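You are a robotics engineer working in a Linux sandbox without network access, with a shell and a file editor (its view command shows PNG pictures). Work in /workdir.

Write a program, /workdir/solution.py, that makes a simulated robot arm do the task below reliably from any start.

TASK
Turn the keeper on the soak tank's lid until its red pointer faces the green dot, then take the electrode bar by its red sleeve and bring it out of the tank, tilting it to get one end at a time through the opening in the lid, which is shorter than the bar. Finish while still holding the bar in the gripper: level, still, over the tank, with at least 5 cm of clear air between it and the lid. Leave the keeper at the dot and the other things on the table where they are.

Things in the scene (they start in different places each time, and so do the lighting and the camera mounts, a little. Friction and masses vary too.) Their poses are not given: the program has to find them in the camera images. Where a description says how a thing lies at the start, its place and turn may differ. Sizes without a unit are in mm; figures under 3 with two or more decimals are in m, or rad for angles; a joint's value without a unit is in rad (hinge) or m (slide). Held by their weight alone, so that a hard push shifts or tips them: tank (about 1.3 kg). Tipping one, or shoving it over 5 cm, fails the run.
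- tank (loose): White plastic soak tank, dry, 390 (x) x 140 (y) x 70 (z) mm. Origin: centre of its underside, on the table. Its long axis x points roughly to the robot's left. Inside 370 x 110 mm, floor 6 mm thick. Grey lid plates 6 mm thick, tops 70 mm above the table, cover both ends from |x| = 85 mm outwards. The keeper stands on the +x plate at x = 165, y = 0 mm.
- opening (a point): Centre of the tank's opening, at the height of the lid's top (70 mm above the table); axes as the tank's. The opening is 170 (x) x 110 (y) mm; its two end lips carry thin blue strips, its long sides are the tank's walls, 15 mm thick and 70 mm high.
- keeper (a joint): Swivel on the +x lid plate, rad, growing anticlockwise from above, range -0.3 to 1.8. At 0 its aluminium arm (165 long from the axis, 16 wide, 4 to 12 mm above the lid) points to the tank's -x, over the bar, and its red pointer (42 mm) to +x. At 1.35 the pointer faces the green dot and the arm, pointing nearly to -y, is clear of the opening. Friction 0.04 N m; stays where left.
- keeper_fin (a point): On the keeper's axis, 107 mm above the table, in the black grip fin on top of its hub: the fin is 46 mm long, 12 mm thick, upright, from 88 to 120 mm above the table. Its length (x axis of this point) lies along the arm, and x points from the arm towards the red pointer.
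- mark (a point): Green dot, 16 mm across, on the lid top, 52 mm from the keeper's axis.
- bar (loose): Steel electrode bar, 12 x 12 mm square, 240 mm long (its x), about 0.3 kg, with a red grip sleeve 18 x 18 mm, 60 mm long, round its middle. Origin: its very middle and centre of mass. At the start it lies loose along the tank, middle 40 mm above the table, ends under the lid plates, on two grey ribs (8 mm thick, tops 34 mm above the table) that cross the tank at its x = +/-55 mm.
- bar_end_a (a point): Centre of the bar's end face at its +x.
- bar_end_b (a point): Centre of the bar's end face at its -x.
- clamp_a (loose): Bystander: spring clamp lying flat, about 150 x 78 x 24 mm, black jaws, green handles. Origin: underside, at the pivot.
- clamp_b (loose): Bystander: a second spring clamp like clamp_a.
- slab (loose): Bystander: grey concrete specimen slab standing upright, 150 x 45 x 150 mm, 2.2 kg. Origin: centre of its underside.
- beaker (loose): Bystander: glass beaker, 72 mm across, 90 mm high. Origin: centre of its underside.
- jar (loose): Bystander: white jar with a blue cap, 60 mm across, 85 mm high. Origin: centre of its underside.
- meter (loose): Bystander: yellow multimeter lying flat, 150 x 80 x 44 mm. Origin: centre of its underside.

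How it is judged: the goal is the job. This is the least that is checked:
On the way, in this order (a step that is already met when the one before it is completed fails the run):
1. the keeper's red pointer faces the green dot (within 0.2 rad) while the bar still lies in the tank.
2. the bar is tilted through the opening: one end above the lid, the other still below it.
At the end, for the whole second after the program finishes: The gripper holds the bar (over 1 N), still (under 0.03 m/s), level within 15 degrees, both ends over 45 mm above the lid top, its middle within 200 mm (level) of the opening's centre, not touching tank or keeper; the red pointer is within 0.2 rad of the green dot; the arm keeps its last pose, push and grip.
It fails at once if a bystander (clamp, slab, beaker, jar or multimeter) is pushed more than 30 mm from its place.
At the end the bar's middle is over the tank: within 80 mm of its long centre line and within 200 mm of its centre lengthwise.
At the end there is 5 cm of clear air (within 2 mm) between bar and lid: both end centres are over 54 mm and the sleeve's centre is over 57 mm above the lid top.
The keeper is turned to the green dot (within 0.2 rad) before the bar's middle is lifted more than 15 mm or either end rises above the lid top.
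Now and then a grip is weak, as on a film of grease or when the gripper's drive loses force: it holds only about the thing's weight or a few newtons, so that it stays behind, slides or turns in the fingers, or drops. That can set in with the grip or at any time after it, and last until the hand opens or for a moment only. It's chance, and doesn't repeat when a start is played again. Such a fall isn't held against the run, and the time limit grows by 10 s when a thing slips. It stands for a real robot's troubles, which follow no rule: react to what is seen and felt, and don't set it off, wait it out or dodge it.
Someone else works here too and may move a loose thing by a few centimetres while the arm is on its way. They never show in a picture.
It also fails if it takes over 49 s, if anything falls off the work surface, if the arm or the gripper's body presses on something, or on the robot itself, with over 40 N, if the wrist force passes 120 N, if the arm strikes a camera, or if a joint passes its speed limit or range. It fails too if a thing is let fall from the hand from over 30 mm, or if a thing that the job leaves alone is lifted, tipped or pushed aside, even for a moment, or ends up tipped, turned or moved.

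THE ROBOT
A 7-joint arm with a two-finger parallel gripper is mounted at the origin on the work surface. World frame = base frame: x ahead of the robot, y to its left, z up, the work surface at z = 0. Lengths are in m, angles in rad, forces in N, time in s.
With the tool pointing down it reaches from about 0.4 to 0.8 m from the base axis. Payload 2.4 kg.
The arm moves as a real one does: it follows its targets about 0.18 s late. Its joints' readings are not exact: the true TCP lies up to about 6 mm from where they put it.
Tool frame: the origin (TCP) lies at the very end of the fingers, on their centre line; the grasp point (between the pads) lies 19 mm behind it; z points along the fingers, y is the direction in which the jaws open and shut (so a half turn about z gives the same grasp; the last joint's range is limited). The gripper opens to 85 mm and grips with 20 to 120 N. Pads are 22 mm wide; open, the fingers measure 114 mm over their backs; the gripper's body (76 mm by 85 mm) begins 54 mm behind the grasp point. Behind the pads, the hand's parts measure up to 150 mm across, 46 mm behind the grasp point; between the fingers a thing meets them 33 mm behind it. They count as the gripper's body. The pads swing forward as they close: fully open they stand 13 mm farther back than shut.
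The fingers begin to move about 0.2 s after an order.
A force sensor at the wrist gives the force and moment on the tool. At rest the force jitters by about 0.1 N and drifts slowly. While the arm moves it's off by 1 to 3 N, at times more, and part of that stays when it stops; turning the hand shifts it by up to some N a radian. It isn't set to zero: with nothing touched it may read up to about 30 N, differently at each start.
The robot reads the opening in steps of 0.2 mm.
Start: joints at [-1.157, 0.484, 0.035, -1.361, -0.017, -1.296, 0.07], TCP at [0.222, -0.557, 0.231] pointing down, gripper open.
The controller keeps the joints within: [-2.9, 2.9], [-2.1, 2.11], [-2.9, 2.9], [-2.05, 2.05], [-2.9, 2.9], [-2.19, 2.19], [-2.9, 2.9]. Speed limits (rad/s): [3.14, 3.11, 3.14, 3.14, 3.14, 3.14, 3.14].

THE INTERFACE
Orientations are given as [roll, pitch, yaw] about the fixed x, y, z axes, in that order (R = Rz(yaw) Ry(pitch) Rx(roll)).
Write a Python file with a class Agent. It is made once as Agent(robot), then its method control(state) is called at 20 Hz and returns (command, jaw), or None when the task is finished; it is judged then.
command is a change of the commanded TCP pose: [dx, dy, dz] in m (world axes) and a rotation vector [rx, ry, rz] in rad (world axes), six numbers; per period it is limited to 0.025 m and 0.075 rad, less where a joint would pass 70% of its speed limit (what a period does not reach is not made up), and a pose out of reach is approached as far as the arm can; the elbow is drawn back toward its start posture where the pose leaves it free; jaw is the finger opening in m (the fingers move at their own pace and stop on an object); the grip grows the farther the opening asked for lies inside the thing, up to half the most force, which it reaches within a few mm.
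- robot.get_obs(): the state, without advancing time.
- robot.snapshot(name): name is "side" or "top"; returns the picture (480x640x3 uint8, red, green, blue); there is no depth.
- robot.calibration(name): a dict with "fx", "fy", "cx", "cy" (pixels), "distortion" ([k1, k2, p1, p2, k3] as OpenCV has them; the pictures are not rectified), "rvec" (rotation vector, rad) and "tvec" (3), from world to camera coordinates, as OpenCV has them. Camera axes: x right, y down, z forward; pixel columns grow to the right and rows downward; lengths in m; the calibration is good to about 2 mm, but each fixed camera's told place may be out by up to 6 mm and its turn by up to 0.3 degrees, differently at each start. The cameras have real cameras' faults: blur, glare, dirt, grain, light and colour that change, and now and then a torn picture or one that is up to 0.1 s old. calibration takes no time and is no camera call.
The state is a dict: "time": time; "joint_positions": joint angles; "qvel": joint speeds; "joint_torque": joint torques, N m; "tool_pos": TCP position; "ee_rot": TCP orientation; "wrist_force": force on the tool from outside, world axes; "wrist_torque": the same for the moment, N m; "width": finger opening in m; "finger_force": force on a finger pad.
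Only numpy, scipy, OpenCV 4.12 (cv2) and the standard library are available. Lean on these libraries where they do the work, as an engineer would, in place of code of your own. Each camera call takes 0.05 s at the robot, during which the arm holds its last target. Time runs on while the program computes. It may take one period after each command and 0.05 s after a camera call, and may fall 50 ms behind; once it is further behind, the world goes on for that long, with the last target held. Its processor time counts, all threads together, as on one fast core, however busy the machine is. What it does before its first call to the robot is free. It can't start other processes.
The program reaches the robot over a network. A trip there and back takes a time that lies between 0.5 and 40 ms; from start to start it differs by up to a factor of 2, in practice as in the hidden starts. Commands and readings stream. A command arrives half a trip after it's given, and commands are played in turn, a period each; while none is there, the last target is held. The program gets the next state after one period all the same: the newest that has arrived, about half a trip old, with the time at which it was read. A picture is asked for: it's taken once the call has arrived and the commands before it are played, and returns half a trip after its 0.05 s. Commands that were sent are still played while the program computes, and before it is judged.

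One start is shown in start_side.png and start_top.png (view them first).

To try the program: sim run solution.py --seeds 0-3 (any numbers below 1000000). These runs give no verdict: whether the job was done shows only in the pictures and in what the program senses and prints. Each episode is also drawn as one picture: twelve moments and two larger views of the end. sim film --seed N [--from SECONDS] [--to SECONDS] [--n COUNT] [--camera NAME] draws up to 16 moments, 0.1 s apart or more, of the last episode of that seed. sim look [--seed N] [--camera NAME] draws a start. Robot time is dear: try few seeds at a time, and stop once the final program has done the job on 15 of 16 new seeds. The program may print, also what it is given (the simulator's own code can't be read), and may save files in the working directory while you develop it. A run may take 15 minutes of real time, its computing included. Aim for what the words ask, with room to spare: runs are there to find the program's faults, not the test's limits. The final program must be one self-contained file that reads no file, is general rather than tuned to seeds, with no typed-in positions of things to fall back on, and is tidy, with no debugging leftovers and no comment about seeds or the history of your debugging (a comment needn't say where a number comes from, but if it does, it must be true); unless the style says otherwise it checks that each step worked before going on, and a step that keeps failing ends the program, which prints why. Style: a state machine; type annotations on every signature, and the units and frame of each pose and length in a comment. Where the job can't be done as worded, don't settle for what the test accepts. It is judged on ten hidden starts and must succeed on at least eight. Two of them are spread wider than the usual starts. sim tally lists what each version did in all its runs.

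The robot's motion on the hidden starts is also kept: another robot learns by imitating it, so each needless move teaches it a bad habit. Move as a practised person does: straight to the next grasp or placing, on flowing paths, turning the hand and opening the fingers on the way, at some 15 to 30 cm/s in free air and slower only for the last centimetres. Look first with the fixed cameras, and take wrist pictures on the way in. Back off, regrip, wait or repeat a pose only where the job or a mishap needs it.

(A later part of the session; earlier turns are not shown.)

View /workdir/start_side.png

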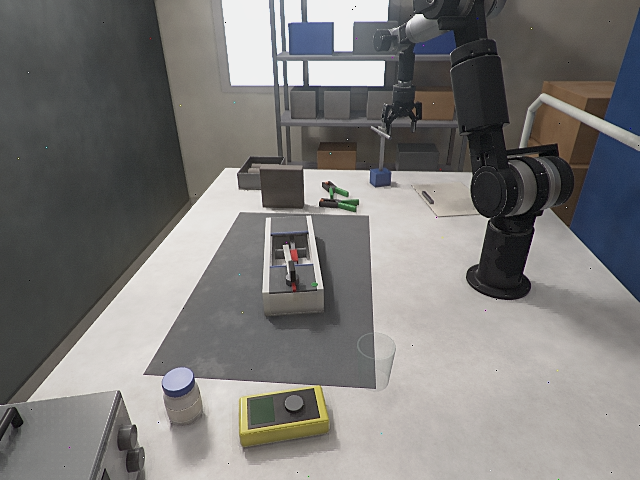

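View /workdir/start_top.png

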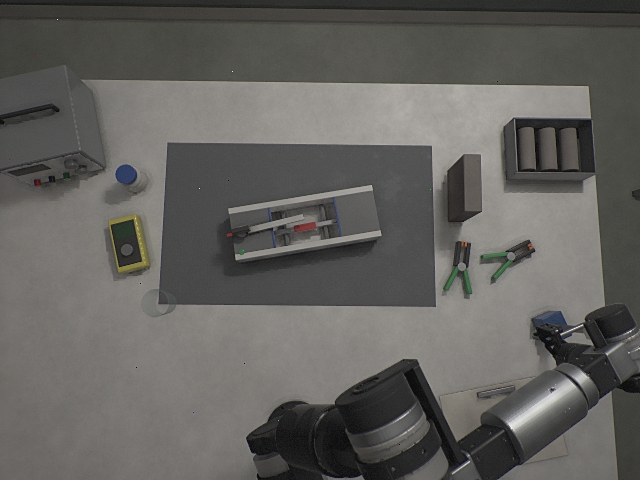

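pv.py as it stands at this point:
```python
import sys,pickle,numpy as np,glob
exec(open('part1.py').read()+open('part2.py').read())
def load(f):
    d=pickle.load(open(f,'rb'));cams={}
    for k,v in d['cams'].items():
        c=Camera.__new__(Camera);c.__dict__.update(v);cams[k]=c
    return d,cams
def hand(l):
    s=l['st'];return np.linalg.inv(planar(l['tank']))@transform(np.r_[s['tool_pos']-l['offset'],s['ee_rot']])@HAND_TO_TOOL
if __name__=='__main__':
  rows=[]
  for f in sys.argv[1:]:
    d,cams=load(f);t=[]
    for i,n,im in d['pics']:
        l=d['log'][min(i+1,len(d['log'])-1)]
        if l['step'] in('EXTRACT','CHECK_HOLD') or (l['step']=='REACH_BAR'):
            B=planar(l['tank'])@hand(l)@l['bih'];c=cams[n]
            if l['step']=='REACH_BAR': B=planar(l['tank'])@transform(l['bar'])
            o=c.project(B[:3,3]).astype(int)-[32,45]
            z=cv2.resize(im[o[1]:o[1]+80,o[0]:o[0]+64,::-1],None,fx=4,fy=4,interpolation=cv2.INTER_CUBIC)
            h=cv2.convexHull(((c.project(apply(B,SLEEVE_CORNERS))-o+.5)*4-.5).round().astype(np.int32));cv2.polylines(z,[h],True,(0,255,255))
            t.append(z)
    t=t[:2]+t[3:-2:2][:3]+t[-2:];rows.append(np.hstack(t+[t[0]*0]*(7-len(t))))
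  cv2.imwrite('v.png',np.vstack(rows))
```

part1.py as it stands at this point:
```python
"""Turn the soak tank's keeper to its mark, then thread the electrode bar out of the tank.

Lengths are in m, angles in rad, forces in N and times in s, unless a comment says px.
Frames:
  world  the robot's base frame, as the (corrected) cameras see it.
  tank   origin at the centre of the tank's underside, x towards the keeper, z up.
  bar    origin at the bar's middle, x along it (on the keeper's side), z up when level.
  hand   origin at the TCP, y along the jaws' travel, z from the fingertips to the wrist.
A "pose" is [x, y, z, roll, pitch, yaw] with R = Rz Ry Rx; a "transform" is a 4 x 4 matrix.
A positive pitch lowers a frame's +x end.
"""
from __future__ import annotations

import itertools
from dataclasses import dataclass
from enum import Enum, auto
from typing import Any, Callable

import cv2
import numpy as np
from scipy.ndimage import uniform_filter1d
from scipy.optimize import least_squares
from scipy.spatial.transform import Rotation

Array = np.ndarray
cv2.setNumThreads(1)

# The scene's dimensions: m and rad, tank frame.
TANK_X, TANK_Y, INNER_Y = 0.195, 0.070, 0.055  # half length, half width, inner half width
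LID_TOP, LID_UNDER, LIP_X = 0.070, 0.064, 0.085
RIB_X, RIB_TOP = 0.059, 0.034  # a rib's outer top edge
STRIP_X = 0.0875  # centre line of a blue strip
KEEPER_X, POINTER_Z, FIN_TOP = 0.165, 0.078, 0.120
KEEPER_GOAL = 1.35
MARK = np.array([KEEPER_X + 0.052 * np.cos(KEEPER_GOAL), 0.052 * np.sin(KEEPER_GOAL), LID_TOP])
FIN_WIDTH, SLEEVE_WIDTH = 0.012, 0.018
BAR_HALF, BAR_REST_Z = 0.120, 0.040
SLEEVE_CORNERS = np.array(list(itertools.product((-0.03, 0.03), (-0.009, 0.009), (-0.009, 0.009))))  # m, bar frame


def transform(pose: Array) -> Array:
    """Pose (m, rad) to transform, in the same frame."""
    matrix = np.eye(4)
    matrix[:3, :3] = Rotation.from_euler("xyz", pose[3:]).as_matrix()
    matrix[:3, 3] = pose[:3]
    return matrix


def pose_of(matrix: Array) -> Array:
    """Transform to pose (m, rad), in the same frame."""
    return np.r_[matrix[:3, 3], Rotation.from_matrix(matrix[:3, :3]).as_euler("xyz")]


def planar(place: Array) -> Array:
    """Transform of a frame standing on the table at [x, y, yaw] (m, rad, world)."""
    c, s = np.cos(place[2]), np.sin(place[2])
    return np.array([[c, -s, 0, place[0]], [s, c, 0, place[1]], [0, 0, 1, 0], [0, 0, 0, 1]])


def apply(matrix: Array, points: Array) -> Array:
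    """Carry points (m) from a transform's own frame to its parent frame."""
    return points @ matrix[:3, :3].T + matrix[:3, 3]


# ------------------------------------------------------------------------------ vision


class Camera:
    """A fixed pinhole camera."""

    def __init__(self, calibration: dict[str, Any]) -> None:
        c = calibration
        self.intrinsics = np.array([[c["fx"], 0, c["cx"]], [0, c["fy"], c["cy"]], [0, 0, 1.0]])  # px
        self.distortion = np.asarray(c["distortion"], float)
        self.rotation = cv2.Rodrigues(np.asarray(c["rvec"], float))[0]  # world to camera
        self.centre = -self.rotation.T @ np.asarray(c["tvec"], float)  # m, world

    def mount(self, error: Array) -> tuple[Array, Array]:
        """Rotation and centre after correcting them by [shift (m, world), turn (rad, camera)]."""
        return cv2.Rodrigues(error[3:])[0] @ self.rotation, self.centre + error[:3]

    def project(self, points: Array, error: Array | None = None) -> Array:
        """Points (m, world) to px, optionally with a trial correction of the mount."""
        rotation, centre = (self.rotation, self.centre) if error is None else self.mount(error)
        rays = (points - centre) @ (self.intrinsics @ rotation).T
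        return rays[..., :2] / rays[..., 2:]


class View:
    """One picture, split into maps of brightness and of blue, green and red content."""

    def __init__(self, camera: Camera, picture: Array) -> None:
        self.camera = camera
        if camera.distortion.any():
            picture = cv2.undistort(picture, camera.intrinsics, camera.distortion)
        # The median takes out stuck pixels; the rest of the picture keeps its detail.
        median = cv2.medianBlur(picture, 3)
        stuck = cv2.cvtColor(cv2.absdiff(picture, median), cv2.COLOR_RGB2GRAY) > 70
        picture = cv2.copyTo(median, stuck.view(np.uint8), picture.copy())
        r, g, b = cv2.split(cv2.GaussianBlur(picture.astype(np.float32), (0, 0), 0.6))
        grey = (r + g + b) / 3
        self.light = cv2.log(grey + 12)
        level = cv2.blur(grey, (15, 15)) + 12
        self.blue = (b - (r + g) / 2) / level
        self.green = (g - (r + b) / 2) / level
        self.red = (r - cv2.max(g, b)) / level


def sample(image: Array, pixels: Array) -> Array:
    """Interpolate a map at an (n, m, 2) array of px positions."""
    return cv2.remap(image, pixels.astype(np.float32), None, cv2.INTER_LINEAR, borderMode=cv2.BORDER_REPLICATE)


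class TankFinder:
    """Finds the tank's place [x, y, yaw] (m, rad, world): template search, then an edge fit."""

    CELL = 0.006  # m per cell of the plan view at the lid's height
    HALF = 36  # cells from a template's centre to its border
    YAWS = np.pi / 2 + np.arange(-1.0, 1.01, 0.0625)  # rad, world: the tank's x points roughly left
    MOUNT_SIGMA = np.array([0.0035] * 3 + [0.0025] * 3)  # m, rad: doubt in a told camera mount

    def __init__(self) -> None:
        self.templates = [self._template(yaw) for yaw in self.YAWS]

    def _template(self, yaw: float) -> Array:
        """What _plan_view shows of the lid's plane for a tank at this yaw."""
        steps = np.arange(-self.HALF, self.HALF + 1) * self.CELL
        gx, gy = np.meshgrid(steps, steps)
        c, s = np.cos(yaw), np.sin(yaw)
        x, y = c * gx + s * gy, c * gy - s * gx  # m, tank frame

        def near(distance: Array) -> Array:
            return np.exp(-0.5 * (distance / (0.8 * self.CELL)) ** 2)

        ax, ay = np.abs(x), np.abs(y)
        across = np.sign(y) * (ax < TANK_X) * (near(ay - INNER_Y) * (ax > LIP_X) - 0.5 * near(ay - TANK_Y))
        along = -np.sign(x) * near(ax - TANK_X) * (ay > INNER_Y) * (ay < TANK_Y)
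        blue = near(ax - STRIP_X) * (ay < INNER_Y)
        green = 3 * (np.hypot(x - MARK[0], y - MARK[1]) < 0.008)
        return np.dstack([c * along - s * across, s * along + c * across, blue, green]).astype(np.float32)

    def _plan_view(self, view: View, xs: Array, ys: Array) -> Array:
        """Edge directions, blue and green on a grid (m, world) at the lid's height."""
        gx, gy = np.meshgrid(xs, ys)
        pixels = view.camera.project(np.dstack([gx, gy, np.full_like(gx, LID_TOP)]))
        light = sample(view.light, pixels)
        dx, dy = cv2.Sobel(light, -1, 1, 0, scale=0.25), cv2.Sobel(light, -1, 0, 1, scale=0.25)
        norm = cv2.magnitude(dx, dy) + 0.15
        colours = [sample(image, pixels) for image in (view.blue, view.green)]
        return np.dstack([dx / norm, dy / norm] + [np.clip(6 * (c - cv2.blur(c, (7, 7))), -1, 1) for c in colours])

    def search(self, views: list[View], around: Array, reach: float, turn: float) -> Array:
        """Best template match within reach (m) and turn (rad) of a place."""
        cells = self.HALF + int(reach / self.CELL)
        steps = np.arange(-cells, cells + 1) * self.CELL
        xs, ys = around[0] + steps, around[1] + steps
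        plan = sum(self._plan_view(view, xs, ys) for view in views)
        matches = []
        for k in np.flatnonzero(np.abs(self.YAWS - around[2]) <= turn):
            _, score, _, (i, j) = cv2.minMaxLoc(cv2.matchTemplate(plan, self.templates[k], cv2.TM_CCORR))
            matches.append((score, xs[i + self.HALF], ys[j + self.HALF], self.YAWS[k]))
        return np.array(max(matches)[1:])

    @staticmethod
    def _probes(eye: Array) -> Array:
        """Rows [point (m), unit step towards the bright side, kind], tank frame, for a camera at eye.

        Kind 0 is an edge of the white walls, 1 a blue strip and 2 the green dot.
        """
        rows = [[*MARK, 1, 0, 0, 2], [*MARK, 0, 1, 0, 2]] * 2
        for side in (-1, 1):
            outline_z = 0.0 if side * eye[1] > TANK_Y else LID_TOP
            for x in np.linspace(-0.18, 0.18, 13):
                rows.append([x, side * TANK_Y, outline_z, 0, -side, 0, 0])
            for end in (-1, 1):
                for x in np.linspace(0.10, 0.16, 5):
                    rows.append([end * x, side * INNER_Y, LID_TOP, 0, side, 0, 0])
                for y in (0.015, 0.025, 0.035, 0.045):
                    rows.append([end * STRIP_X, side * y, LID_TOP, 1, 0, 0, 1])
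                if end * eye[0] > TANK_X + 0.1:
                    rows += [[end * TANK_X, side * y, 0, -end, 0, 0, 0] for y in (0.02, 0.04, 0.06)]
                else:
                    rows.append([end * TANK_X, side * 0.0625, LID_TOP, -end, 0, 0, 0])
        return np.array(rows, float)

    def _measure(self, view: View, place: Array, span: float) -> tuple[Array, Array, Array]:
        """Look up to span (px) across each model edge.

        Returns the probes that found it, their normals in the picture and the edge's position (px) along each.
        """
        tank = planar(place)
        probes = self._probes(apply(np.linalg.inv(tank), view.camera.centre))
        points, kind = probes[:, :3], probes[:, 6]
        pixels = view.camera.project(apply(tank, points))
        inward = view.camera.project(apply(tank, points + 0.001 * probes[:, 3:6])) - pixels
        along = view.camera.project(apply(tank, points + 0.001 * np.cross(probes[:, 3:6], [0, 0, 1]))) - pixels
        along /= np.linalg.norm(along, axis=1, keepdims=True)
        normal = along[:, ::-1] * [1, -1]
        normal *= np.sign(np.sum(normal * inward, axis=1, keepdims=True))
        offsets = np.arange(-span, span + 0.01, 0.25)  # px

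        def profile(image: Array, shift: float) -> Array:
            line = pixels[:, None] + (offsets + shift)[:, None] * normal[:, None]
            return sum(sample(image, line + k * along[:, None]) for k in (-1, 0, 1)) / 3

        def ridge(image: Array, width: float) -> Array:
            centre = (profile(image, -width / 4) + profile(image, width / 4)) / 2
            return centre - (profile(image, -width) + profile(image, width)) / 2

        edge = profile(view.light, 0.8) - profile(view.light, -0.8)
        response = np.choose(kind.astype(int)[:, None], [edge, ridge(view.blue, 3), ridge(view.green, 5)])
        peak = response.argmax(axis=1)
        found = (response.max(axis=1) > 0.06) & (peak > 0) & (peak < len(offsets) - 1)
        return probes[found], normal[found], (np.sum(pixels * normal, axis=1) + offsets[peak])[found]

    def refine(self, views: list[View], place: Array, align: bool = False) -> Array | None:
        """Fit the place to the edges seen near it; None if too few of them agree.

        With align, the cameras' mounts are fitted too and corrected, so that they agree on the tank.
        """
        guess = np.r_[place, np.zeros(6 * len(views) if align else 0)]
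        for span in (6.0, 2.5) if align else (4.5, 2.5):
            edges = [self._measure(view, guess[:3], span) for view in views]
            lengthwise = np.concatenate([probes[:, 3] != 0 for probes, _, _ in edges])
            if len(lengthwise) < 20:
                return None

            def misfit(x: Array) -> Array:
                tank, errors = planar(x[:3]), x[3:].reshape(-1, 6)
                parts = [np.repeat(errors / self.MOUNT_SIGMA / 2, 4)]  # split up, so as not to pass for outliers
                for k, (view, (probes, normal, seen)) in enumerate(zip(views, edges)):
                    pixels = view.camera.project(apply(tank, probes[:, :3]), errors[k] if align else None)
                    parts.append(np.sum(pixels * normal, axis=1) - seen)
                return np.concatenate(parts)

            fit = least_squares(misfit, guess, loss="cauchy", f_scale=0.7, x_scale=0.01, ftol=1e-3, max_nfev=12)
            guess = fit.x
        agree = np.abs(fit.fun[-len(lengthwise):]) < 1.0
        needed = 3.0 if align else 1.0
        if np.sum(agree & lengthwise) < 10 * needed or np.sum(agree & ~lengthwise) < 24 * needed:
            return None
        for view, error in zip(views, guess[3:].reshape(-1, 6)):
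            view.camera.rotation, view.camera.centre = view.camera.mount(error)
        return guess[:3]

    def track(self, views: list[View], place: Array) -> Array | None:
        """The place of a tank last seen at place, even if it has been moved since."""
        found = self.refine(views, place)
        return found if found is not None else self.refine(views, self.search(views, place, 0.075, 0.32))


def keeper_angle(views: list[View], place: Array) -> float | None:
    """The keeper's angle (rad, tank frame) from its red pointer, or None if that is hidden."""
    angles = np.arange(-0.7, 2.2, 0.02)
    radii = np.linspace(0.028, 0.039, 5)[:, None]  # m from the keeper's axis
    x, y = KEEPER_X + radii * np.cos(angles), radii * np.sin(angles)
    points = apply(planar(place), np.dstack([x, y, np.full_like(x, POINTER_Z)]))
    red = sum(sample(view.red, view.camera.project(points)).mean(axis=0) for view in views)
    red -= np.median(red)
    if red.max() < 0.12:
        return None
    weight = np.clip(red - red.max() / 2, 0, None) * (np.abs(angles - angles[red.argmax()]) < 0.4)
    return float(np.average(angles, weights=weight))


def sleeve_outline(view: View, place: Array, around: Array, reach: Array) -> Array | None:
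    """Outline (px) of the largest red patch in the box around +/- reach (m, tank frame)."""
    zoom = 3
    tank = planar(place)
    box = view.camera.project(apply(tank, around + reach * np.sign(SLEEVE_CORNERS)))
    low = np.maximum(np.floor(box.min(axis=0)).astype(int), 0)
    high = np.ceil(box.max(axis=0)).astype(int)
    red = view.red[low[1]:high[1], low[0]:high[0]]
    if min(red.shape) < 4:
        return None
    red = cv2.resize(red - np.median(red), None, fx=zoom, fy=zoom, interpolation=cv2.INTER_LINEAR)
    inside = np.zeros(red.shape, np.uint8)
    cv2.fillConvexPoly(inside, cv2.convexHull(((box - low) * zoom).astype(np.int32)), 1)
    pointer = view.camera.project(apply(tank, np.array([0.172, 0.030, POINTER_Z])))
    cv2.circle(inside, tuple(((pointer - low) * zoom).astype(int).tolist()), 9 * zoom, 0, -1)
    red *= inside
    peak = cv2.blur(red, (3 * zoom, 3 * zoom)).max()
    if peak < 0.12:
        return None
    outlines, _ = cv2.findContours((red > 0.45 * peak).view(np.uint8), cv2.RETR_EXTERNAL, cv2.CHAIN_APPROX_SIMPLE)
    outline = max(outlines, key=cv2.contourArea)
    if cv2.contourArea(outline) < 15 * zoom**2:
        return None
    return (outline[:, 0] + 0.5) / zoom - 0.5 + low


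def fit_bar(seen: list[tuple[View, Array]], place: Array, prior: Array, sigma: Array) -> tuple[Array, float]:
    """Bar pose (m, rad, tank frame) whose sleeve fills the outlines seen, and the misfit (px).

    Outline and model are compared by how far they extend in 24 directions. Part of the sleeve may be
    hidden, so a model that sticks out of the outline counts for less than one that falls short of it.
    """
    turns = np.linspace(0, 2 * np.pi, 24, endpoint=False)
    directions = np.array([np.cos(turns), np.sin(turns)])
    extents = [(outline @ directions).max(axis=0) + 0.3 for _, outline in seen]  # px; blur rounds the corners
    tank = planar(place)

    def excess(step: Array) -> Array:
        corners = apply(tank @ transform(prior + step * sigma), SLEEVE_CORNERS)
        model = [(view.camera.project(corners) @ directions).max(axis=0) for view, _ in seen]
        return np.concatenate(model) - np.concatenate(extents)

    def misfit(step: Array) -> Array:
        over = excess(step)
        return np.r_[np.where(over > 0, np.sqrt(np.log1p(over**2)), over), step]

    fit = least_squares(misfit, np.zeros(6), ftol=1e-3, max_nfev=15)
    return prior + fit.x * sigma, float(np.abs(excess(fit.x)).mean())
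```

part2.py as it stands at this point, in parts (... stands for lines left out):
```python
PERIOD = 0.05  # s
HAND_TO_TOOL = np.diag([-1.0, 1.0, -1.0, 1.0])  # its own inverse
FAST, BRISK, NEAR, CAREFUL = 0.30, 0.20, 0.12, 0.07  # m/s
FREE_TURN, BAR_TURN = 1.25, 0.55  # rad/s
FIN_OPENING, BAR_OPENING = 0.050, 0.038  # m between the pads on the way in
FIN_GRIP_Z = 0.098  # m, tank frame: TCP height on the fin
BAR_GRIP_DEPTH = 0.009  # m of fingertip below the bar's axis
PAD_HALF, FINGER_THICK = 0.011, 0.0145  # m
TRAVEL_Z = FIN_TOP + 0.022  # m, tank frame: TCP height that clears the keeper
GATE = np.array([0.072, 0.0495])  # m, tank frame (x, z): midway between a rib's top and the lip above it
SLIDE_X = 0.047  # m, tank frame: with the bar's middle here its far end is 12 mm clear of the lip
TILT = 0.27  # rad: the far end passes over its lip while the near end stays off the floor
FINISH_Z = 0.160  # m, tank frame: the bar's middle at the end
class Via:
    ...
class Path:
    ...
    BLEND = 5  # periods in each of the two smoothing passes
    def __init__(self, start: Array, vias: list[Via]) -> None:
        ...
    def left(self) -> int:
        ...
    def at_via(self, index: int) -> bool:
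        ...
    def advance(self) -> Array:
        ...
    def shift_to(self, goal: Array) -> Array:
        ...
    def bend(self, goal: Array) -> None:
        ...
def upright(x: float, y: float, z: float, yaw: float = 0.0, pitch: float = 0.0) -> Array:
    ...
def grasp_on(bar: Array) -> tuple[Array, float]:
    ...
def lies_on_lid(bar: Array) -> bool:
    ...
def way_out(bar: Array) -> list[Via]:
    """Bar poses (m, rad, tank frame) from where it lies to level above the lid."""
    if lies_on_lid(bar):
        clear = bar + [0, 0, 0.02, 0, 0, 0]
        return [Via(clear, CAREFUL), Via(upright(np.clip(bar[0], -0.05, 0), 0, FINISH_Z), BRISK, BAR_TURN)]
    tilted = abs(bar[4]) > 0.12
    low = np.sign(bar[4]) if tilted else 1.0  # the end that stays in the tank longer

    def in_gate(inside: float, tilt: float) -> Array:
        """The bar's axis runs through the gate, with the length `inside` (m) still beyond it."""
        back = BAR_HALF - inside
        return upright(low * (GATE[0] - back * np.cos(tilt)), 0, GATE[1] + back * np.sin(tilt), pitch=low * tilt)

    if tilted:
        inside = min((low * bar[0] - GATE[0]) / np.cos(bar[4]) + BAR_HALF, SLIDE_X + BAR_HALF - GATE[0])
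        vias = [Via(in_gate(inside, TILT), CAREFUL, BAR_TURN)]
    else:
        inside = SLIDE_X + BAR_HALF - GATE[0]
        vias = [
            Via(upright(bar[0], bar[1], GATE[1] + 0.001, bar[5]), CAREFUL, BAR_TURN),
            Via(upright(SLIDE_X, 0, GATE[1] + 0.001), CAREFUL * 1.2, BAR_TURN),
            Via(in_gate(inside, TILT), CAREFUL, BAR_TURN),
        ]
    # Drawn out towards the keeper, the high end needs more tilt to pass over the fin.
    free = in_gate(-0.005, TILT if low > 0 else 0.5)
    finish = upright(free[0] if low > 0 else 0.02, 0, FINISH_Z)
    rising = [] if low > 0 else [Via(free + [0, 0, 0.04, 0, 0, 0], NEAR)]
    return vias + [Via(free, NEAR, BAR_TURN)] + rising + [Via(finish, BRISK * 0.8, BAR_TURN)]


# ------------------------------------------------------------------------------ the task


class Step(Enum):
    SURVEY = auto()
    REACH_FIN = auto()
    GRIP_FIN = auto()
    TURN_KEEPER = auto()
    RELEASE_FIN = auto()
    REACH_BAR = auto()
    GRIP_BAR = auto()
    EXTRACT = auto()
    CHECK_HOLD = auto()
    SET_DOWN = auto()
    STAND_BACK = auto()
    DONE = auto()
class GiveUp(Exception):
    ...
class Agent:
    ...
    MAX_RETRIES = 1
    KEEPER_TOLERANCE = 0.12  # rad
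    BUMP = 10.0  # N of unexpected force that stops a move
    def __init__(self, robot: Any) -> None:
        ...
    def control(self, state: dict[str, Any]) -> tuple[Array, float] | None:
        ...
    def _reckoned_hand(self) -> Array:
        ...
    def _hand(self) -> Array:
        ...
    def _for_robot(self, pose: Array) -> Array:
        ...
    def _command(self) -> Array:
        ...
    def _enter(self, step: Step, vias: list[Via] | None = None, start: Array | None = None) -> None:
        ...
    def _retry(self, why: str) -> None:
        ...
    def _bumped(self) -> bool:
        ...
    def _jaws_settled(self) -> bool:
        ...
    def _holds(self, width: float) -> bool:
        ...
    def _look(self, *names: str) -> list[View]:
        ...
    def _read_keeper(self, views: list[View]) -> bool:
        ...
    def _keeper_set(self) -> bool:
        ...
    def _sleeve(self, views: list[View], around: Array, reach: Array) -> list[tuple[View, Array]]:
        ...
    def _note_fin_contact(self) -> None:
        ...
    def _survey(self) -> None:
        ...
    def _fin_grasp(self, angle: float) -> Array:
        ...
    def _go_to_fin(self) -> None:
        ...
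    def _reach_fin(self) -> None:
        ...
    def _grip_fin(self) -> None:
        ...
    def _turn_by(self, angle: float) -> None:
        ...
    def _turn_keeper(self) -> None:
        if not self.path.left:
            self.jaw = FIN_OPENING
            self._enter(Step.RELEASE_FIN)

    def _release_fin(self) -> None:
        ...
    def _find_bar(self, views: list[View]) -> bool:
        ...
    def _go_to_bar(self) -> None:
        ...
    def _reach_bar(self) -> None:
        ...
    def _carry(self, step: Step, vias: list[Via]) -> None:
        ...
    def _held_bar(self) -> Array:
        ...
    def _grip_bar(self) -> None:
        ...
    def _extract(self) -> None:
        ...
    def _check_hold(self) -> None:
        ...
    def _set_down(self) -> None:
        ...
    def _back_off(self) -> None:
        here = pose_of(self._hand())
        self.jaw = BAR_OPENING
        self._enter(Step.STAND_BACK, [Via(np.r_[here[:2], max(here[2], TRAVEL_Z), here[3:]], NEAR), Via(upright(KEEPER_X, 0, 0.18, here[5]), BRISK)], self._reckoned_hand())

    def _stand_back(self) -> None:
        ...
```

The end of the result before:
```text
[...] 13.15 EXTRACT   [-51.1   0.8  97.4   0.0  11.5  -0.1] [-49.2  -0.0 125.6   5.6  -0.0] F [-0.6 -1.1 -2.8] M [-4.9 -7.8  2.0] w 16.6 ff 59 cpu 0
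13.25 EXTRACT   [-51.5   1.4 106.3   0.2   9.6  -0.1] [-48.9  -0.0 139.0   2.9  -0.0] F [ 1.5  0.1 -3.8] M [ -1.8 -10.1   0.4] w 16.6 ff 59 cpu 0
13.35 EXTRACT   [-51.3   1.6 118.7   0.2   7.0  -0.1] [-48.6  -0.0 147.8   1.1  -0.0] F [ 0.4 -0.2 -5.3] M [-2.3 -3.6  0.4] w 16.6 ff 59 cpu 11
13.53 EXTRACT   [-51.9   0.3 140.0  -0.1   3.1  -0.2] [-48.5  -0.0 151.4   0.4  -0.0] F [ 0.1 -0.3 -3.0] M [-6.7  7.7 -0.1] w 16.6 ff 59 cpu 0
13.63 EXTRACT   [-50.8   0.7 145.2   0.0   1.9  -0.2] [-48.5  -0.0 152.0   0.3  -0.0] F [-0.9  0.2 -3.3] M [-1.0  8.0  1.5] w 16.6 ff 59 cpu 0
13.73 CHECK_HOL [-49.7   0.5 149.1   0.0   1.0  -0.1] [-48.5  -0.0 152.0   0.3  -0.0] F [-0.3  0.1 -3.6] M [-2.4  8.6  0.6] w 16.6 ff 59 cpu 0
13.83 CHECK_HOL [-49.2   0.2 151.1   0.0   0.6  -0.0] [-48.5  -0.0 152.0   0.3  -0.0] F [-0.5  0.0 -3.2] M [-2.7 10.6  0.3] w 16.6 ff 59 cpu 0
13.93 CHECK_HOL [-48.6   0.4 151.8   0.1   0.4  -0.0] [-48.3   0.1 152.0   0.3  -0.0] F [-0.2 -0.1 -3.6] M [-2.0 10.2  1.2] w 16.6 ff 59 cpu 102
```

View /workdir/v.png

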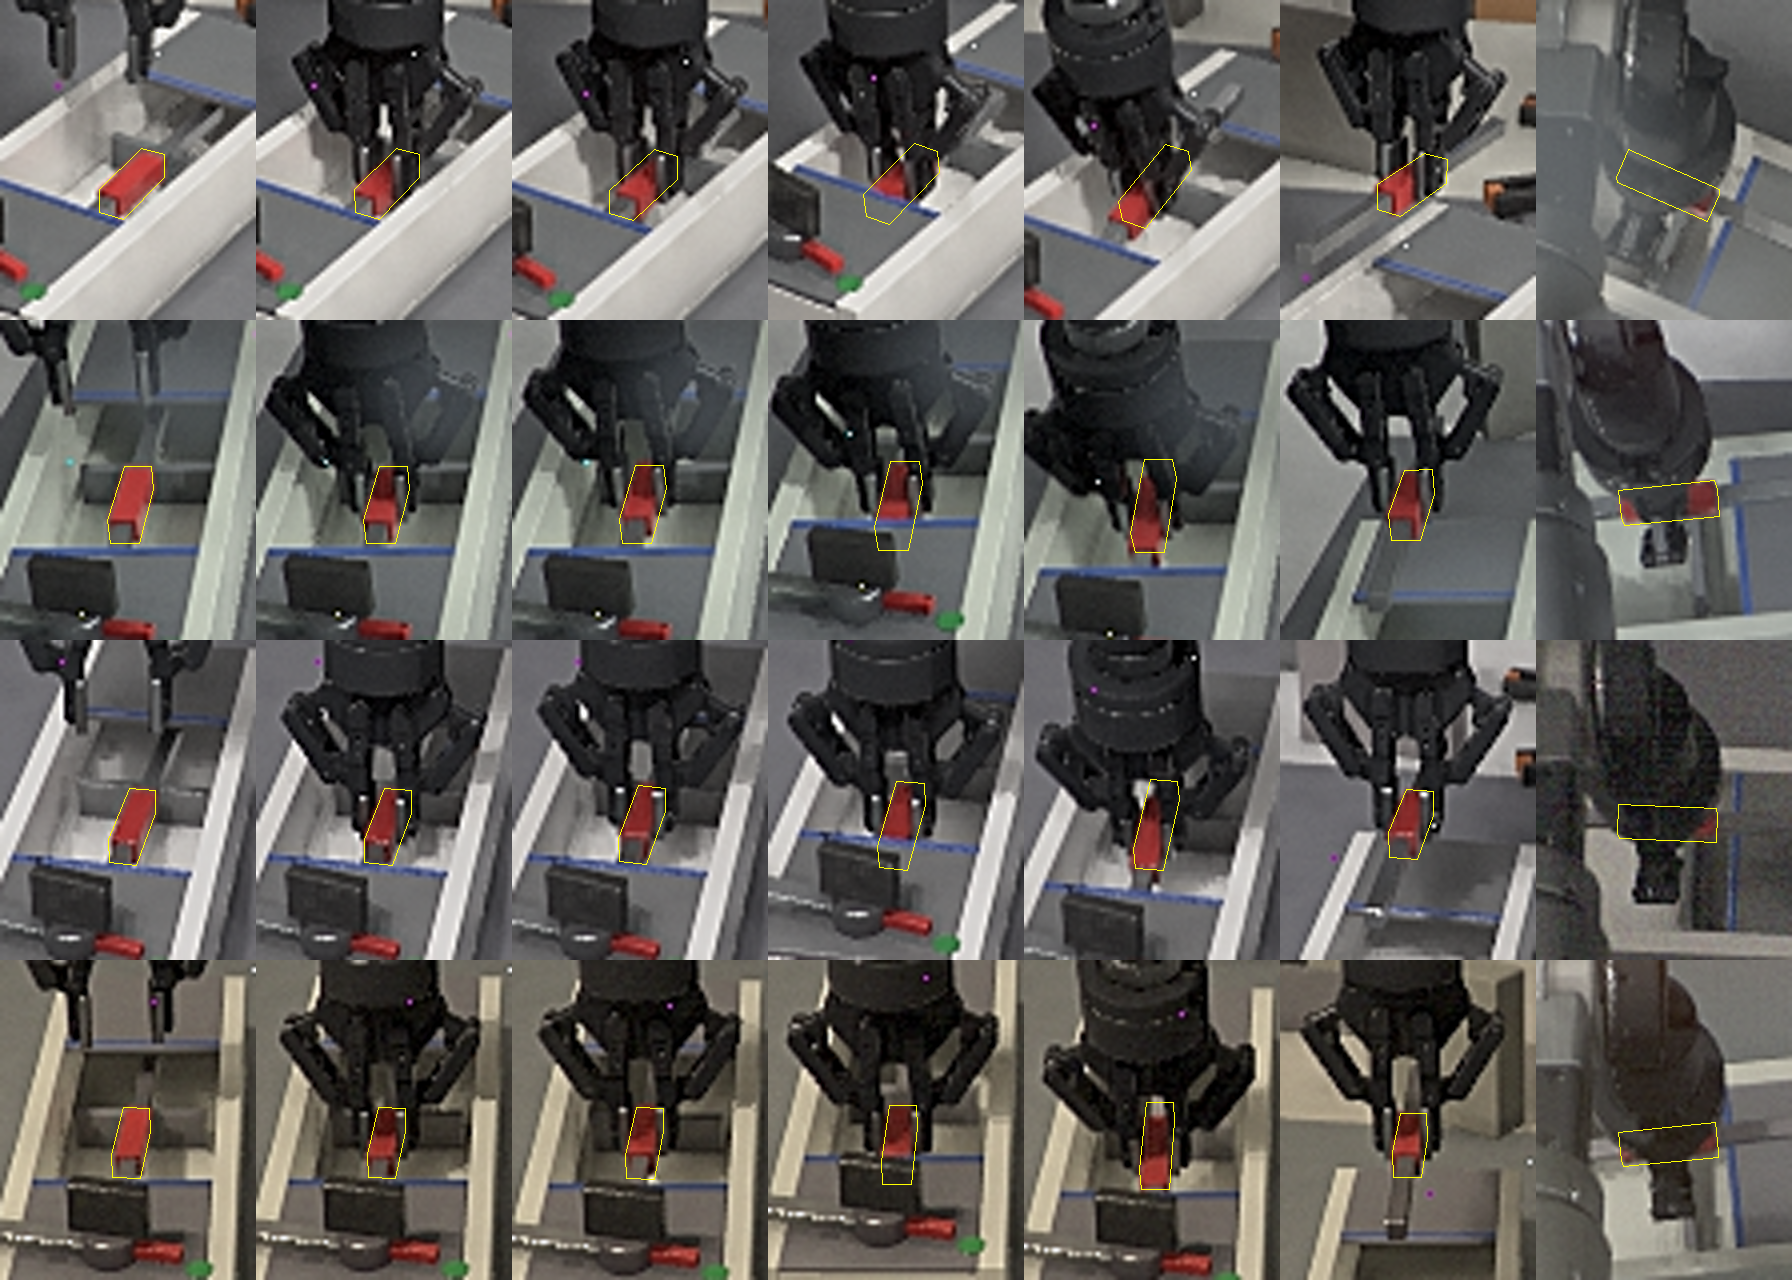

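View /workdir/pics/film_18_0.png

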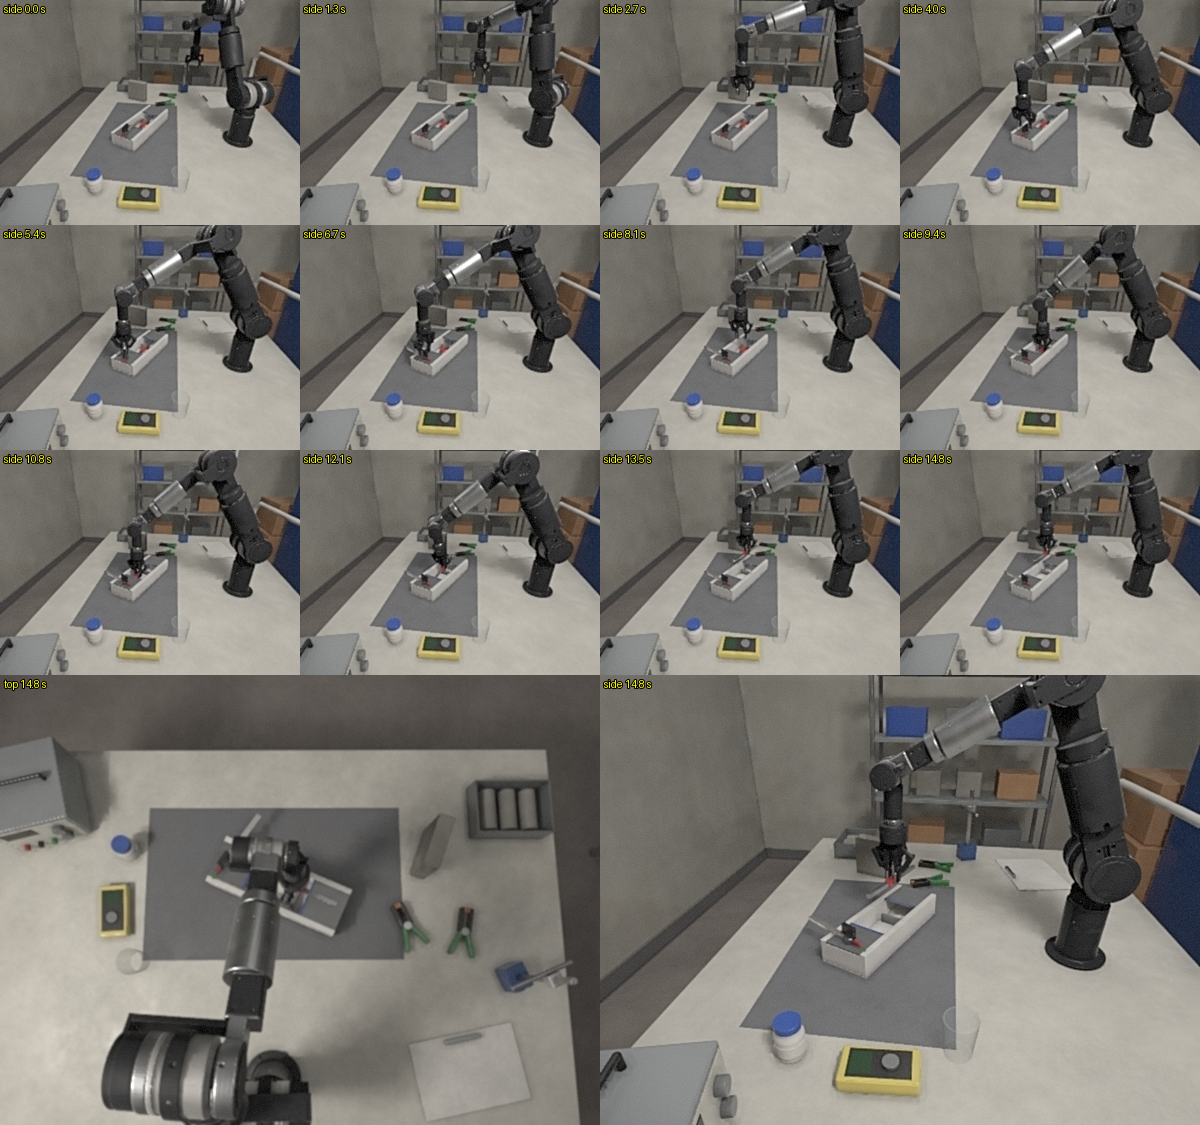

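```bash
cd /workdir; cat > t2.py <<'E'
from pv import *
np.set_printoptions(precision=2,suppress=True,linewidth=200)
F=TankFinder()
for mode in('log','lin'):
  G={};sh=[];P=[]
  for k in range(12):
    d=pickle.load(open(glob.glob(f'data/p{k}_*')[0],'rb'))
    cams={n:Camera(d['cal'][n]) for n in('top','side')}
    V=[View(cams[n],d['im'][n][0]) for n in cams]
    p0=F.search(V,np.array([.6,0,np.pi/2]),.25,1.1)
    if mode=='lin':
        for v in V: g=np.exp(v.light);v.light=g/cv2.blur(g,(41,41))
    c0=[v.camera.centre.copy() for v in V]
    p=F.refine(V,p0,True);P.append(p)
    sh.append(np.r_[V[0].camera.centre-c0[0],V[1].camera.centre-c0[1]]*1e3)
    for v,n in zip(V,cams):
        pr,nr,se=F._measure(v,p,2.5);r=se-np.sum(v.camera.project(apply(planar(p),pr[:,:3]))*nr,1)
        for q,x in zip(pr,r): G.setdefault((n,int(q[6]),round(q[0],3) if q[3] else 'y',round(q[1],3) if q[4] else '',q[2]),[]).append(x)
  print(mode,np.mean(sh,0),np.std(sh,0),np.mean(P,0)*1e3)
  for k in sorted(G,key=str): print('  ',*k,len(G[k]),round(np.median(G[k]),2))
for f in glob.glob('runs/1686[47]*'):
    d,_=load(f);b=None;m={}
    for l in d['log']:
        x=l['st']['wrist_force'];b=x.copy() if b is None else b
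        if l['step'] in('REACH_FIN','REACH_BAR','EXTRACT'):
            c=x-b
            if not(l['step']=='EXTRACT' and c[2]>4): b+=.06*c;m.setdefault(l['step'],[]).append([np.hypot(*c[:2]),abs(c[2])])
    print({k:np.max(v,0) for k,v in m.items()})
E
python3 t2.py
```

```text
Traceback (most recent call last):
  File "/workdir/t2.py", line 17, in <module>
    pr,nr,se=F._measure(v,p,2.5);r=se-np.sum(v.camera.project(apply(planar(p),pr[:,:3]))*nr,1)
             ~~~~~~~~~~^^^^^^^^^
  File "<string>", line 191, in _measure
  File "<string>", line 56, in planar
TypeError: 'NoneType' object is not subscriptable
```

```bash
cd /workdir; sed -i 's/    p=F.refine(V,p0,True);P.append(p)/    p=F.refine(V,p0,True)\n    if p is None: print("FAIL",k,p0,[F.refine([v],p0) for v in V]);continue\n    P.append(p)/' t2.py; python3 t2.py
```

```text
FAIL 9 [ 0.53 -0.06  1.76] [array([ 0.53, -0.06,  1.77]), array([ 0.53, -0.04,  1.78])]
FAIL 11 [0.52 0.1  1.63] [array([0.52, 0.1 , 1.63]), array([0.53, 0.09, 1.63])]
log [ 0.31 -0.31 -1.   -0.31  0.31  1.78] [0.85 1.29 1.29 0.85 1.29 1.7 ] [ 563.71   11.55 1547.91]
   side 0 y -0.055 0.07 100 -0.25
   side 0 y -0.07 0.07 130 0.0
   side 0 y 0.055 0.07 100 0.0
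   side 0 y 0.07 0.0 113 0.0
   side 0 y 0.07 0.07 12 -0.25
   side 0 -0.195  0.07 19 0.0
   side 0 0.195  0.0 57 0.25
   side 1 -0.088  0.07 80 0.0
   side 1 0.088  0.07 75 0.5
   side 2 y 0.051 0.07 20 -0.12
   side 2 0.176  0.07 20 0.12
   top 0 y -0.055 0.07 100 -0.25
   top 0 y -0.07 0.07 130 0.0
   top 0 y 0.055 0.07 100 0.0
   top 0 y 0.07 0.0 126 0.0
   top 0 -0.195  0.07 20 0.0
   top 0 0.195  0.07 20 0.0
   top 1 -0.088  0.07 80 -0.25
   top 1 0.088  0.07 75 0.25
   top 2 y 0.051 0.07 20 0.0
   top 2 0.176  0.07 20 0.0
FAIL 2 [0.53 0.07 1.57] [array([0.53, 0.06, 1.59]), array([0.53, 0.07, 1.59])]
FAIL 9 [ 0.53 -0.06  1.76] [array([ 0.53, -0.06,  1.77]), array([ 0.53, -0.04,  1.78])]
FAIL 11 [0.52 0.1  1.63] [array([0.52, 0.1 , 1.63]), array([0.53, 0.09, 1.63])]
lin [ 0.3  -0.68 -0.27 -0.3   0.68  2.01] [0.86 1.36 1.11 0.86 1.36 1.75] [ 567.01    5.38 1542.84]
   side 0 y -0.055 0.07 90 0.0
   side 0 y -0.07 0.07 117 0.0
   side 0 y 0.055 0.07 90 0.0
   side 0 y 0.07 0.0 104 0.25
   side 0 y 0.07 0.07 12 0.0
   side 0 -0.195  0.07 17 0.0
   side 0 0.195  0.0 50 0.5
   side 1 -0.088  0.07 72 0.0
   side 1 0.088  0.07 67 0.5
   side 2 y 0.051 0.07 18 0.0
   side 2 0.176  0.07 18 0.25
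   top 0 y -0.055 0.07 90 0.0
   top 0 y -0.07 0.07 117 0.0
   top 0 y 0.055 0.07 90 0.0
   top 0 y 0.07 0.0 104 0.25
   top 0 -0.195  0.07 18 0.0
   top 0 0.195  0.07 18 0.0
   top 1 -0.088  0.07 72 -0.25
   top 1 0.088  0.07 67 0.25
   top 2 y 0.051 0.07 18 0.0
   top 2 0.176  0.07 18 0.0
{'REACH_FIN': array([3.04, 2.26]), 'REACH_BAR': array([2.11, 1.85]), 'EXTRACT': array([1.76, 3.59])}
{'REACH_FIN': array([3.38, 2.19]), 'REACH_BAR': array([2.62, 1.87]), 'EXTRACT': array([1.85, 3.73])}
{'REACH_FIN': array([3.  , 2.66]), 'REACH_BAR': array([2.66, 2.4 ]), 'EXTRACT': array([2.04, 3.64])}
{'REACH_FIN': array([2.67, 2.29]), 'REACH_BAR': array([2.29, 2.01]), 'EXTRACT': array([2.02, 4.22])}
```

```bash
cd /workdir; python3 - <<'E'
s=open('part1.py').read()
s=s.replace("STRIP_X = 0.0875","STRIP_X = 0.088")
a=s.index("    def refine(");b=s.index("    def track(")
s=s[:a]+'''    @staticmethod
    def _misfit(view: View, edges: Edges, place: Array, error: Array | None = None) -> Array:
        """How far (px) the model's edges lie from those seen."""
        probes, normal, seen = edges
        return np.sum(view.camera.project(apply(planar(place), probes[:, :3]), error) * normal, axis=1) - seen

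    def refine(self, views: list[View], place: Array) -> Array | None:
        """Fit the place to the edges seen near it; None if too few of them agree."""
        for span, scale in ((5.0, 1.5), (2.5, 0.7)):  # px
            edges = [self._measure(view, place, span) for view in views]
            lengthwise = np.concatenate([probes[:, 3] != 0 for probes, _, _ in edges])
            if len(lengthwise) < 20:
                return None
            fit = least_squares(
                lambda x: np.concatenate([self._misfit(view, seen, x) for view, seen in zip(views, edges)]),
                place, loss="cauchy", f_scale=scale, x_scale=[0.01, 0.01, 0.05], ftol=1e-4, max_nfev=15)
            place = fit.x
        agree = np.abs(fit.fun) < 1.0
        return place if np.sum(agree & lengthwise) >= 10 and np.sum(agree & ~lengthwise) >= 24 else None

    def align(self, views: list[View], place: Array) -> Array | None:
        """Fit the place together with the errors of the cameras' mounts, and correct the cameras."""
        edges = []
        for view in views:
            own = self.refine([view], self.search([view], place, 0.03, 0.1))
            if own is None:
                return None
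            edges.append(self._measure(view, own, 1.5))

        def misfit(x: Array) -> Array:
            errors = x[3:].reshape(-1, 6)
            parts = [self._misfit(view, seen, x[:3], error) for view, seen, error in zip(views, edges, errors)]
            return np.concatenate(parts + [(errors / self.MOUNT_SIGMA).ravel()])

        best = least_squares(misfit, np.r_[place, np.zeros(6 * len(views))], method="lm").x
        for view, error in zip(views, best[3:].reshape(-1, 6)):
            view.camera.rotation, view.camera.centre = view.camera.mount(error)
        return best[:3]

'''+s[b:]
s=s.replace("span: float) -> tuple[Array, Array, Array]:","span: float) -> Edges:").replace("Array = np.ndarray\n","Array = np.ndarray\nEdges = tuple[Array, Array, Array]\n")
s+='''

def resting_poses(bar: Array) -> list[Array]:
    """The poses (m, rad, tank frame) in which a bar can rest with its middle above this one's.

    Each end is either over its lid plate or under it; the bar settles at the pitch that is lowest.
    """
    along = np.linspace(-BAR_HALF, BAR_HALF, 121)  # m, bar frame
    pitch = np.linspace(-0.6, 0.6, 121)[:, None]
    x = bar[0] + along * np.cos(pitch) * np.cos(bar[5])
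    below = np.where(np.abs(along) <= 0.03, 0.009, 0.006) / np.cos(pitch) + along * np.sin(pitch)
    inside = np.where((np.abs(x) <= RIB_X) & (np.abs(x) >= RIB_X - RIB_THICK), RIB_TOP, FLOOR_TOP)
    poses = []
    for over_far, over_near in itertools.product((False, True), repeat=2):
        on_lid = (over_far & (x <= -LIP_X)) | (over_near & (x >= LIP_X)) | (abs(bar[1]) > INNER_Y)
        height = (np.where(on_lid, LID_TOP, inside) + below).max(axis=1)
        k = height.argmin()
        poses.append(np.array([bar[0], bar[1], height[k], 0, pitch[k, 0], bar[5]]))
    return poses


def fit_loose_bar(seen: list[tuple[View, Array]], place: Array) -> Array:
    """Pose (m, rad, tank frame) of a bar that may have fallen anywhere in or on the tank."""
    rough, _ = fit_bar(seen, place, np.array([0, 0, 0.055, 0, 0, 0]), np.array([0.08, 0.05, 0.02, 0.01, 0.2, 0.3]))
    sigma = np.array([0.02, 0.02, 0.0015, 0.01, 0.015, 0.3])
    fits = [fit_bar(seen, place, pose, sigma) for pose in resting_poses(rough)]
    return min(fits, key=lambda fit: fit[1])[0]
'''
s=s.replace("RIB_X, RIB_TOP = 0.059, 0.034  # a rib's outer top edge","RIB_X, RIB_TOP, RIB_THICK = 0.059, 0.034, 0.008  # x of a rib's outer face\nFLOOR_TOP = 0.006")
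# the near end's thin rim is often lost
a=s.index("def fit_bar(");b=s.index("def resting_poses")
s=s[:a]+'''def overhang(view: View, outline: Array, corners: Array) -> Array:
    """How far (px) a box with these corners (m, world) reaches past an outline, in each of the DIRECTIONS."""
    rounding = 0.3  # px that blur takes off the outline's corners
    return (view.camera.project(corners) @ DIRECTIONS).max(axis=0) - (outline @ DIRECTIONS).max(axis=0) - rounding


def fit_bar(seen: list[tuple[View, Array]], place: Array, prior: Array, sigma: Array) -> tuple[Array, float]:
    """Bar pose (m, rad, tank frame) near a prior whose sleeve fills the outlines seen, and the fit's cost.

    Part of the sleeve may be hidden, so a model that sticks out of an outline costs less than one
    that falls short of it.
    """
    tank = planar(place)

    def misfit(step: Array) -> Array:
        corners = apply(tank @ transform(prior + step * sigma), SLEEVE_CORNERS)
        over = np.concatenate([overhang(view, outline, corners) for view, outline in seen])
        return np.r_[np.where(over > 0, np.sqrt(np.log1p(over**2)), over), step]

    fit = least_squares(misfit, np.zeros(6), ftol=1e-3, max_nfev=25)
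    return prior + fit.x * sigma, float(fit.cost)


'''+s[b:]
s=s.replace('''def transform(pose''','''DIRECTIONS = np.array([f(np.arange(24) * np.pi / 12) for f in (np.cos, np.sin)])  # in a picture, right to down


def transform(pose''').replace("bar frame\n\n\nDIRECTIONS","bar frame\nDIRECTIONS")
open('part1.py','w').write(s)
E
cat > t3.py <<'E'
from pv import *
import time
np.set_printoptions(precision=1,suppress=True,linewidth=220)
F=TankFinder();sc=np.array([1e3]*3+[57.3]*3)
for k in range(12):
  for j in (0,1):
    d=pickle.load(open(glob.glob(f'data/p{k}_*')[0],'rb'))
    cams={n:Camera(d['cal'][n]) for n in('top','side')}
    V=[View(cams[n],d['im'][n][j]) for n in cams];t0=time.time()
    p=F.align(V,F.search(V,np.array([.6,0,np.pi/2]),.25,1.1));t1=time.time()
    rng=np.random.default_rng(k);e=[]
    for i in range(20):
        q=F.track(V[1:],p+rng.uniform(-1,1,3)*[.05,.05,.2]*(i/20));e.append(np.abs(q-p)*1e3 if q is not None else [999]*3)
    print(k,p*1e3,round(t1-t0,2),np.max(e,0),round((time.time()-t1)/20,3))
for f in glob.glob('runs/1686[47]*'):
    d,cams=load(f)
    i,n,im=d['pics'][-2];l=d['log'][i];v=View(cams[n],im);B=hand(l)@l['bih']
    o=sleeve_outline(v,l['tank'],B[:3,3],np.array([.045,.02,.035]));print(overhang(v,o,apply(planar(l['tank'])@B,SLEEVE_CORNERS)))
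for f in glob.glob('runs/1676*')+glob.glob('runs/1686[47]*'):
    d,cams=load(f)
    for (i,n,im),(i2,n2,im2) in zip(d['pics'],d['pics'][1:]):
        l=d['log'][i]
        if n=='side' and l['step'] in('RELEASE_FIN','STAND_BACK','REACH_BAR'):
            V=[View(cams[n],im)]+([View(cams[n2],im2)] if i==i2 else [])
            seen=[(v,o) for v in V if (o:=sleeve_outline(v,l['tank'],np.array([0,0,.06]),np.array([.13,.07,.035]))) is not None]
            t0=time.time();print(l['step'],len(seen),fit_bar(seen,l['tank'],upright(0,0,.04),np.array([.03,.03,.001,.01,.01,.15]))[0]*sc,fit_loose_bar(seen,l['tank'])*sc,round(time.time()-t0,2))
E
python3 t3.py
```

```text
0 [ 538.3  -20.6 1163.5] 0.37 [0.2 0.3 2.3] 0.04
0 [ 538.3  -20.5 1163.7] 0.39 [0.2 0.2 2.1] 0.04
1 [ 643.4   96.9 1663.6] 0.37 [0.2 0.2 0.7] 0.047
1 [ 643.3   96.7 1663.7] 0.34 [1.  0.3 8.6] 0.039
2 [ 533.5   64.  1593.3] 0.29 [0.2 0.1 1.1] 0.05
2 [ 533.5   64.  1593.4] 0.3 [0.2 0.2 1.3] 0.045
3 [ 572.    32.4 1701.9] 0.33 [0.1 0.1 0.8] 0.051
3 [ 571.9   32.5 1701.8] 0.31 [0.1 0.3 0.8] 0.056
4 [ 632.4   35.2 1652.5] 0.3 [0.3 0.6 2.4] 0.042
4 [ 632.5   35.  1652.5] 0.28 [0.2 0.5 2.2] 0.046
5 [ 525.9   47.4 1621. ] 0.29 [0.1 0.6 2.2] 0.041
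5 [ 525.9   47.  1621. ] 0.27 [0.1 0.6 2.4] 0.048
6 [ 530.   -71.8 1713.6] 0.36 [0.2 0.8 3.7] 0.048
6 [ 529.9  -71.5 1713.7] 0.27 [0.2 0.6 2.6] 0.047
7 [ 662.6  -20.7 1479.6] 0.34 [0.1 0.6 2.1] 0.045
7 [ 662.5  -20.7 1479.4] 0.32 [0.1 0.8 2.3] 0.039
8 [ 488.3    6.5 1617.7] 0.3 [0.1 0.6 0.6] 0.032
8 [ 488.2    6.9 1617.8] 0.35 [0.1 0.3 0.9] 0.035
9 [ 528.5  -59.9 1773.4] 0.35 [0.3 1.  2.9] 0.046
9 [ 528.5  -59.8 1773.7] 0.32 [0.3 1.  2.7] 0.049
10 [ 511.8  -56.9 1274.4] 0.31 [0.1 0.2 1.9] 0.038
10 [ 511.8  -56.9 1274.3] 0.32 [0.1 0.2 2. ] 0.036
11 [ 523.2   94.6 1630.7] 0.32 [0.1 0.2 1. ] 0.043
11 [ 523.    94.8 1630.4] 0.28 [0.1 0.3 0.5] 0.046
[ 3.2  2.3  2.1  2.7  3.   3.2  3.1  4.   4.9  4.2  3.   1.7  0.4 -0.1 -0.2  0.2  0.4  0.3  0.2  0.9  1.9  2.6  3.   3.2]
[ 8.   7.   5.   2.7  0.6  0.8  0.9  0.5  1.6  2.6  2.6  1.4 -0.1 -0.   0.   0.1  0.   1.6  2.9  3.9  6.   7.8  8.7  9. ]
[ 3.2  1.2  1.1  1.4  1.6  1.6  1.6  3.   4.2  3.4  2.2  0.7 -0.2 -0.5 -0.1  0.2  0.4  0.4  0.4  1.6  2.6  3.4  3.9  4. ]
[ 1.8  1.9  3.3  4.3  5.   5.2  4.9  4.7  4.2  3.4  2.3  1.  -0.3 -0.1 -0.   0.  -0.  -0.1 -0.3  1.1  2.1  2.7  2.9  2.9]
RELEASE_FIN 2 [ 4.   8.8 40.  -0.1 -0.2  4.8] [ 4.2  8.9 40.1 -0.1 -0.5  5.3] 0.1
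REACH_BAR 1 [ 0.4  6.9 39.9  0.  -0.2  6. ] [ 21.7  21.3  56.1  -0.  -13.5  12.1] 0.07
STAND_BACK 2 [ 4.5  8.5 40.  -0.1 -0.2  5.9] [ 4.7  8.7 40.1 -0.1 -0.5  6.6] 0.09
REACH_BAR 1 [ 0.1  6.1 39.9 -0.  -0.3  6.7] [ 21.7  20.8  56.1  -0.  -13.5  13. ] 0.07
STAND_BACK 2 [ 5.   9.5 40.  -0.1 -0.2  7.3] [ 5.3 10.  40.1 -0.1 -0.5  9.3] 0.08
REACH_BAR 1 [-3.   5.7 39.9  0.  -0.2  8.1] [ 21.2  21.2  55.7  -0.  -13.6  14.4] 0.07
STAND_BACK 2 [ 6.  10.6 39.9 -0.1 -0.2  8.1] [ 6.2 10.9 40.  -0.1 -0.5  9.7] 0.09
REACH_BAR 1 [ 0.4  7.7 39.9 -0.  -0.3  8.4] [ 21.5  21.8  55.7  -0.  -13.7  14.5] 0.09
STAND_BACK 2 [ 6.1 10.2 39.8 -0.1 -0.2 12.2] [ 6.1 10.5 39.8 -0.1 -0.4 13.6] 0.12
REACH_BAR 1 [ 6.2 10.3 39.9 -0.  -0.2 13.3] [ 18.5  19.4  55.1  -0.  -14.2  17.3] 0.08
RELEASE_FIN 2 [-1.8 -1.3 40.  -0.1 -0.2 -0.2] [ -0.7   0.8  50.8  -0.1 -14.7   2.7] 0.07
REACH_BAR 1 [-2.7 -1.3 39.9  0.  -0.2  0.5] [  8.5   2.2  54.3  -0.  -14.9   3.1] 0.04
STAND_BACK 2 [-1.8 -1.9 40.2 -0.1 -0.1 -0. ] [ -0.5   0.2  50.5  -0.1 -14.6   2.6] 0.08
REACH_BAR 1 [-2.6 -1.9 39.9  0.  -0.2  0.5] [  9.    1.6  54.5  -0.  -14.4   3.1] 0.06
STAND_BACK 2 [-2.1 -1.9 40.2 -0.1 -0.1  0.3] [ -0.9   0.1  50.4  -0.1 -14.    2.6] 0.09
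REACH_BAR 1 [-2.6 -2.  39.9  0.  -0.2  0.6] [  9.    1.7  54.5  -0.  -14.4   3.4] 0.06
STAND_BACK 2 [-1.8 -1.4 40.2 -0.1 -0.1  0.6] [ -0.9   0.7  50.5  -0.1 -14.1   2.8] 0.07
REACH_BAR 1 [-2.6 -1.5 39.9  0.  -0.2  1.6] [  9.1   2.2  54.3  -0.  -14.8   4.1] 0.05
STAND_BACK 2 [-1.8 -1.  40.2 -0.1 -0.1  1.2] [ -0.7   1.   50.7  -0.1 -14.1   3.4] 0.1
REACH_BAR 1 [-2.7 -0.8 39.9  0.  -0.2  1.8] [  8.3   2.4  54.3  -0.  -14.9   3.8] 0.07
RELEASE_FIN 2 [ 2.2  3.5 39.8 -0.1 -0.2 -1.8] [  3.2   5.2  52.2  -0.1 -14.   -0.2] 0.1
REACH_BAR 1 [ 2.6  5.2 39.9  0.  -0.2  0.5] [ 10.    6.9  53.7  -0.  -15.1   1.7] 0.06
RELEASE_FIN 2 [ 4.1  8.6 40.  -0.1 -0.2  5. ] [ 4.3  8.8 40.1 -0.1 -0.5  5.5] 0.09
REACH_BAR 1 [ 0.3  6.8 39.9  0.  -0.2  6. ] [ 21.7  21.2  56.1  -0.  -13.5  12. ] 0.08
RELEASE_FIN 2 [-1.9 -1.5 40.  -0.1 -0.1 -0.1] [ -1.    0.6  50.7  -0.1 -14.1   2.9] 0.07
REACH_BAR 1 [-3.1 -1.2 39.9  0.  -0.2  0.6] [  9.3   2.5  54.5  -0.  -14.3   3.3] 0.06
RELEASE_FIN 2 [-6.2 -2.5 39.7 -0.1 -0.2 -2.6] [ -4.8   1.2  50.4  -0.  -14.3   2.7] 0.06
REACH_BAR 1 [-6.8 -0.7 39.9  0.  -0.2 -0.4] [  1.7  -0.2  52.3   0.  -14.9  -0.3] 0.07
```

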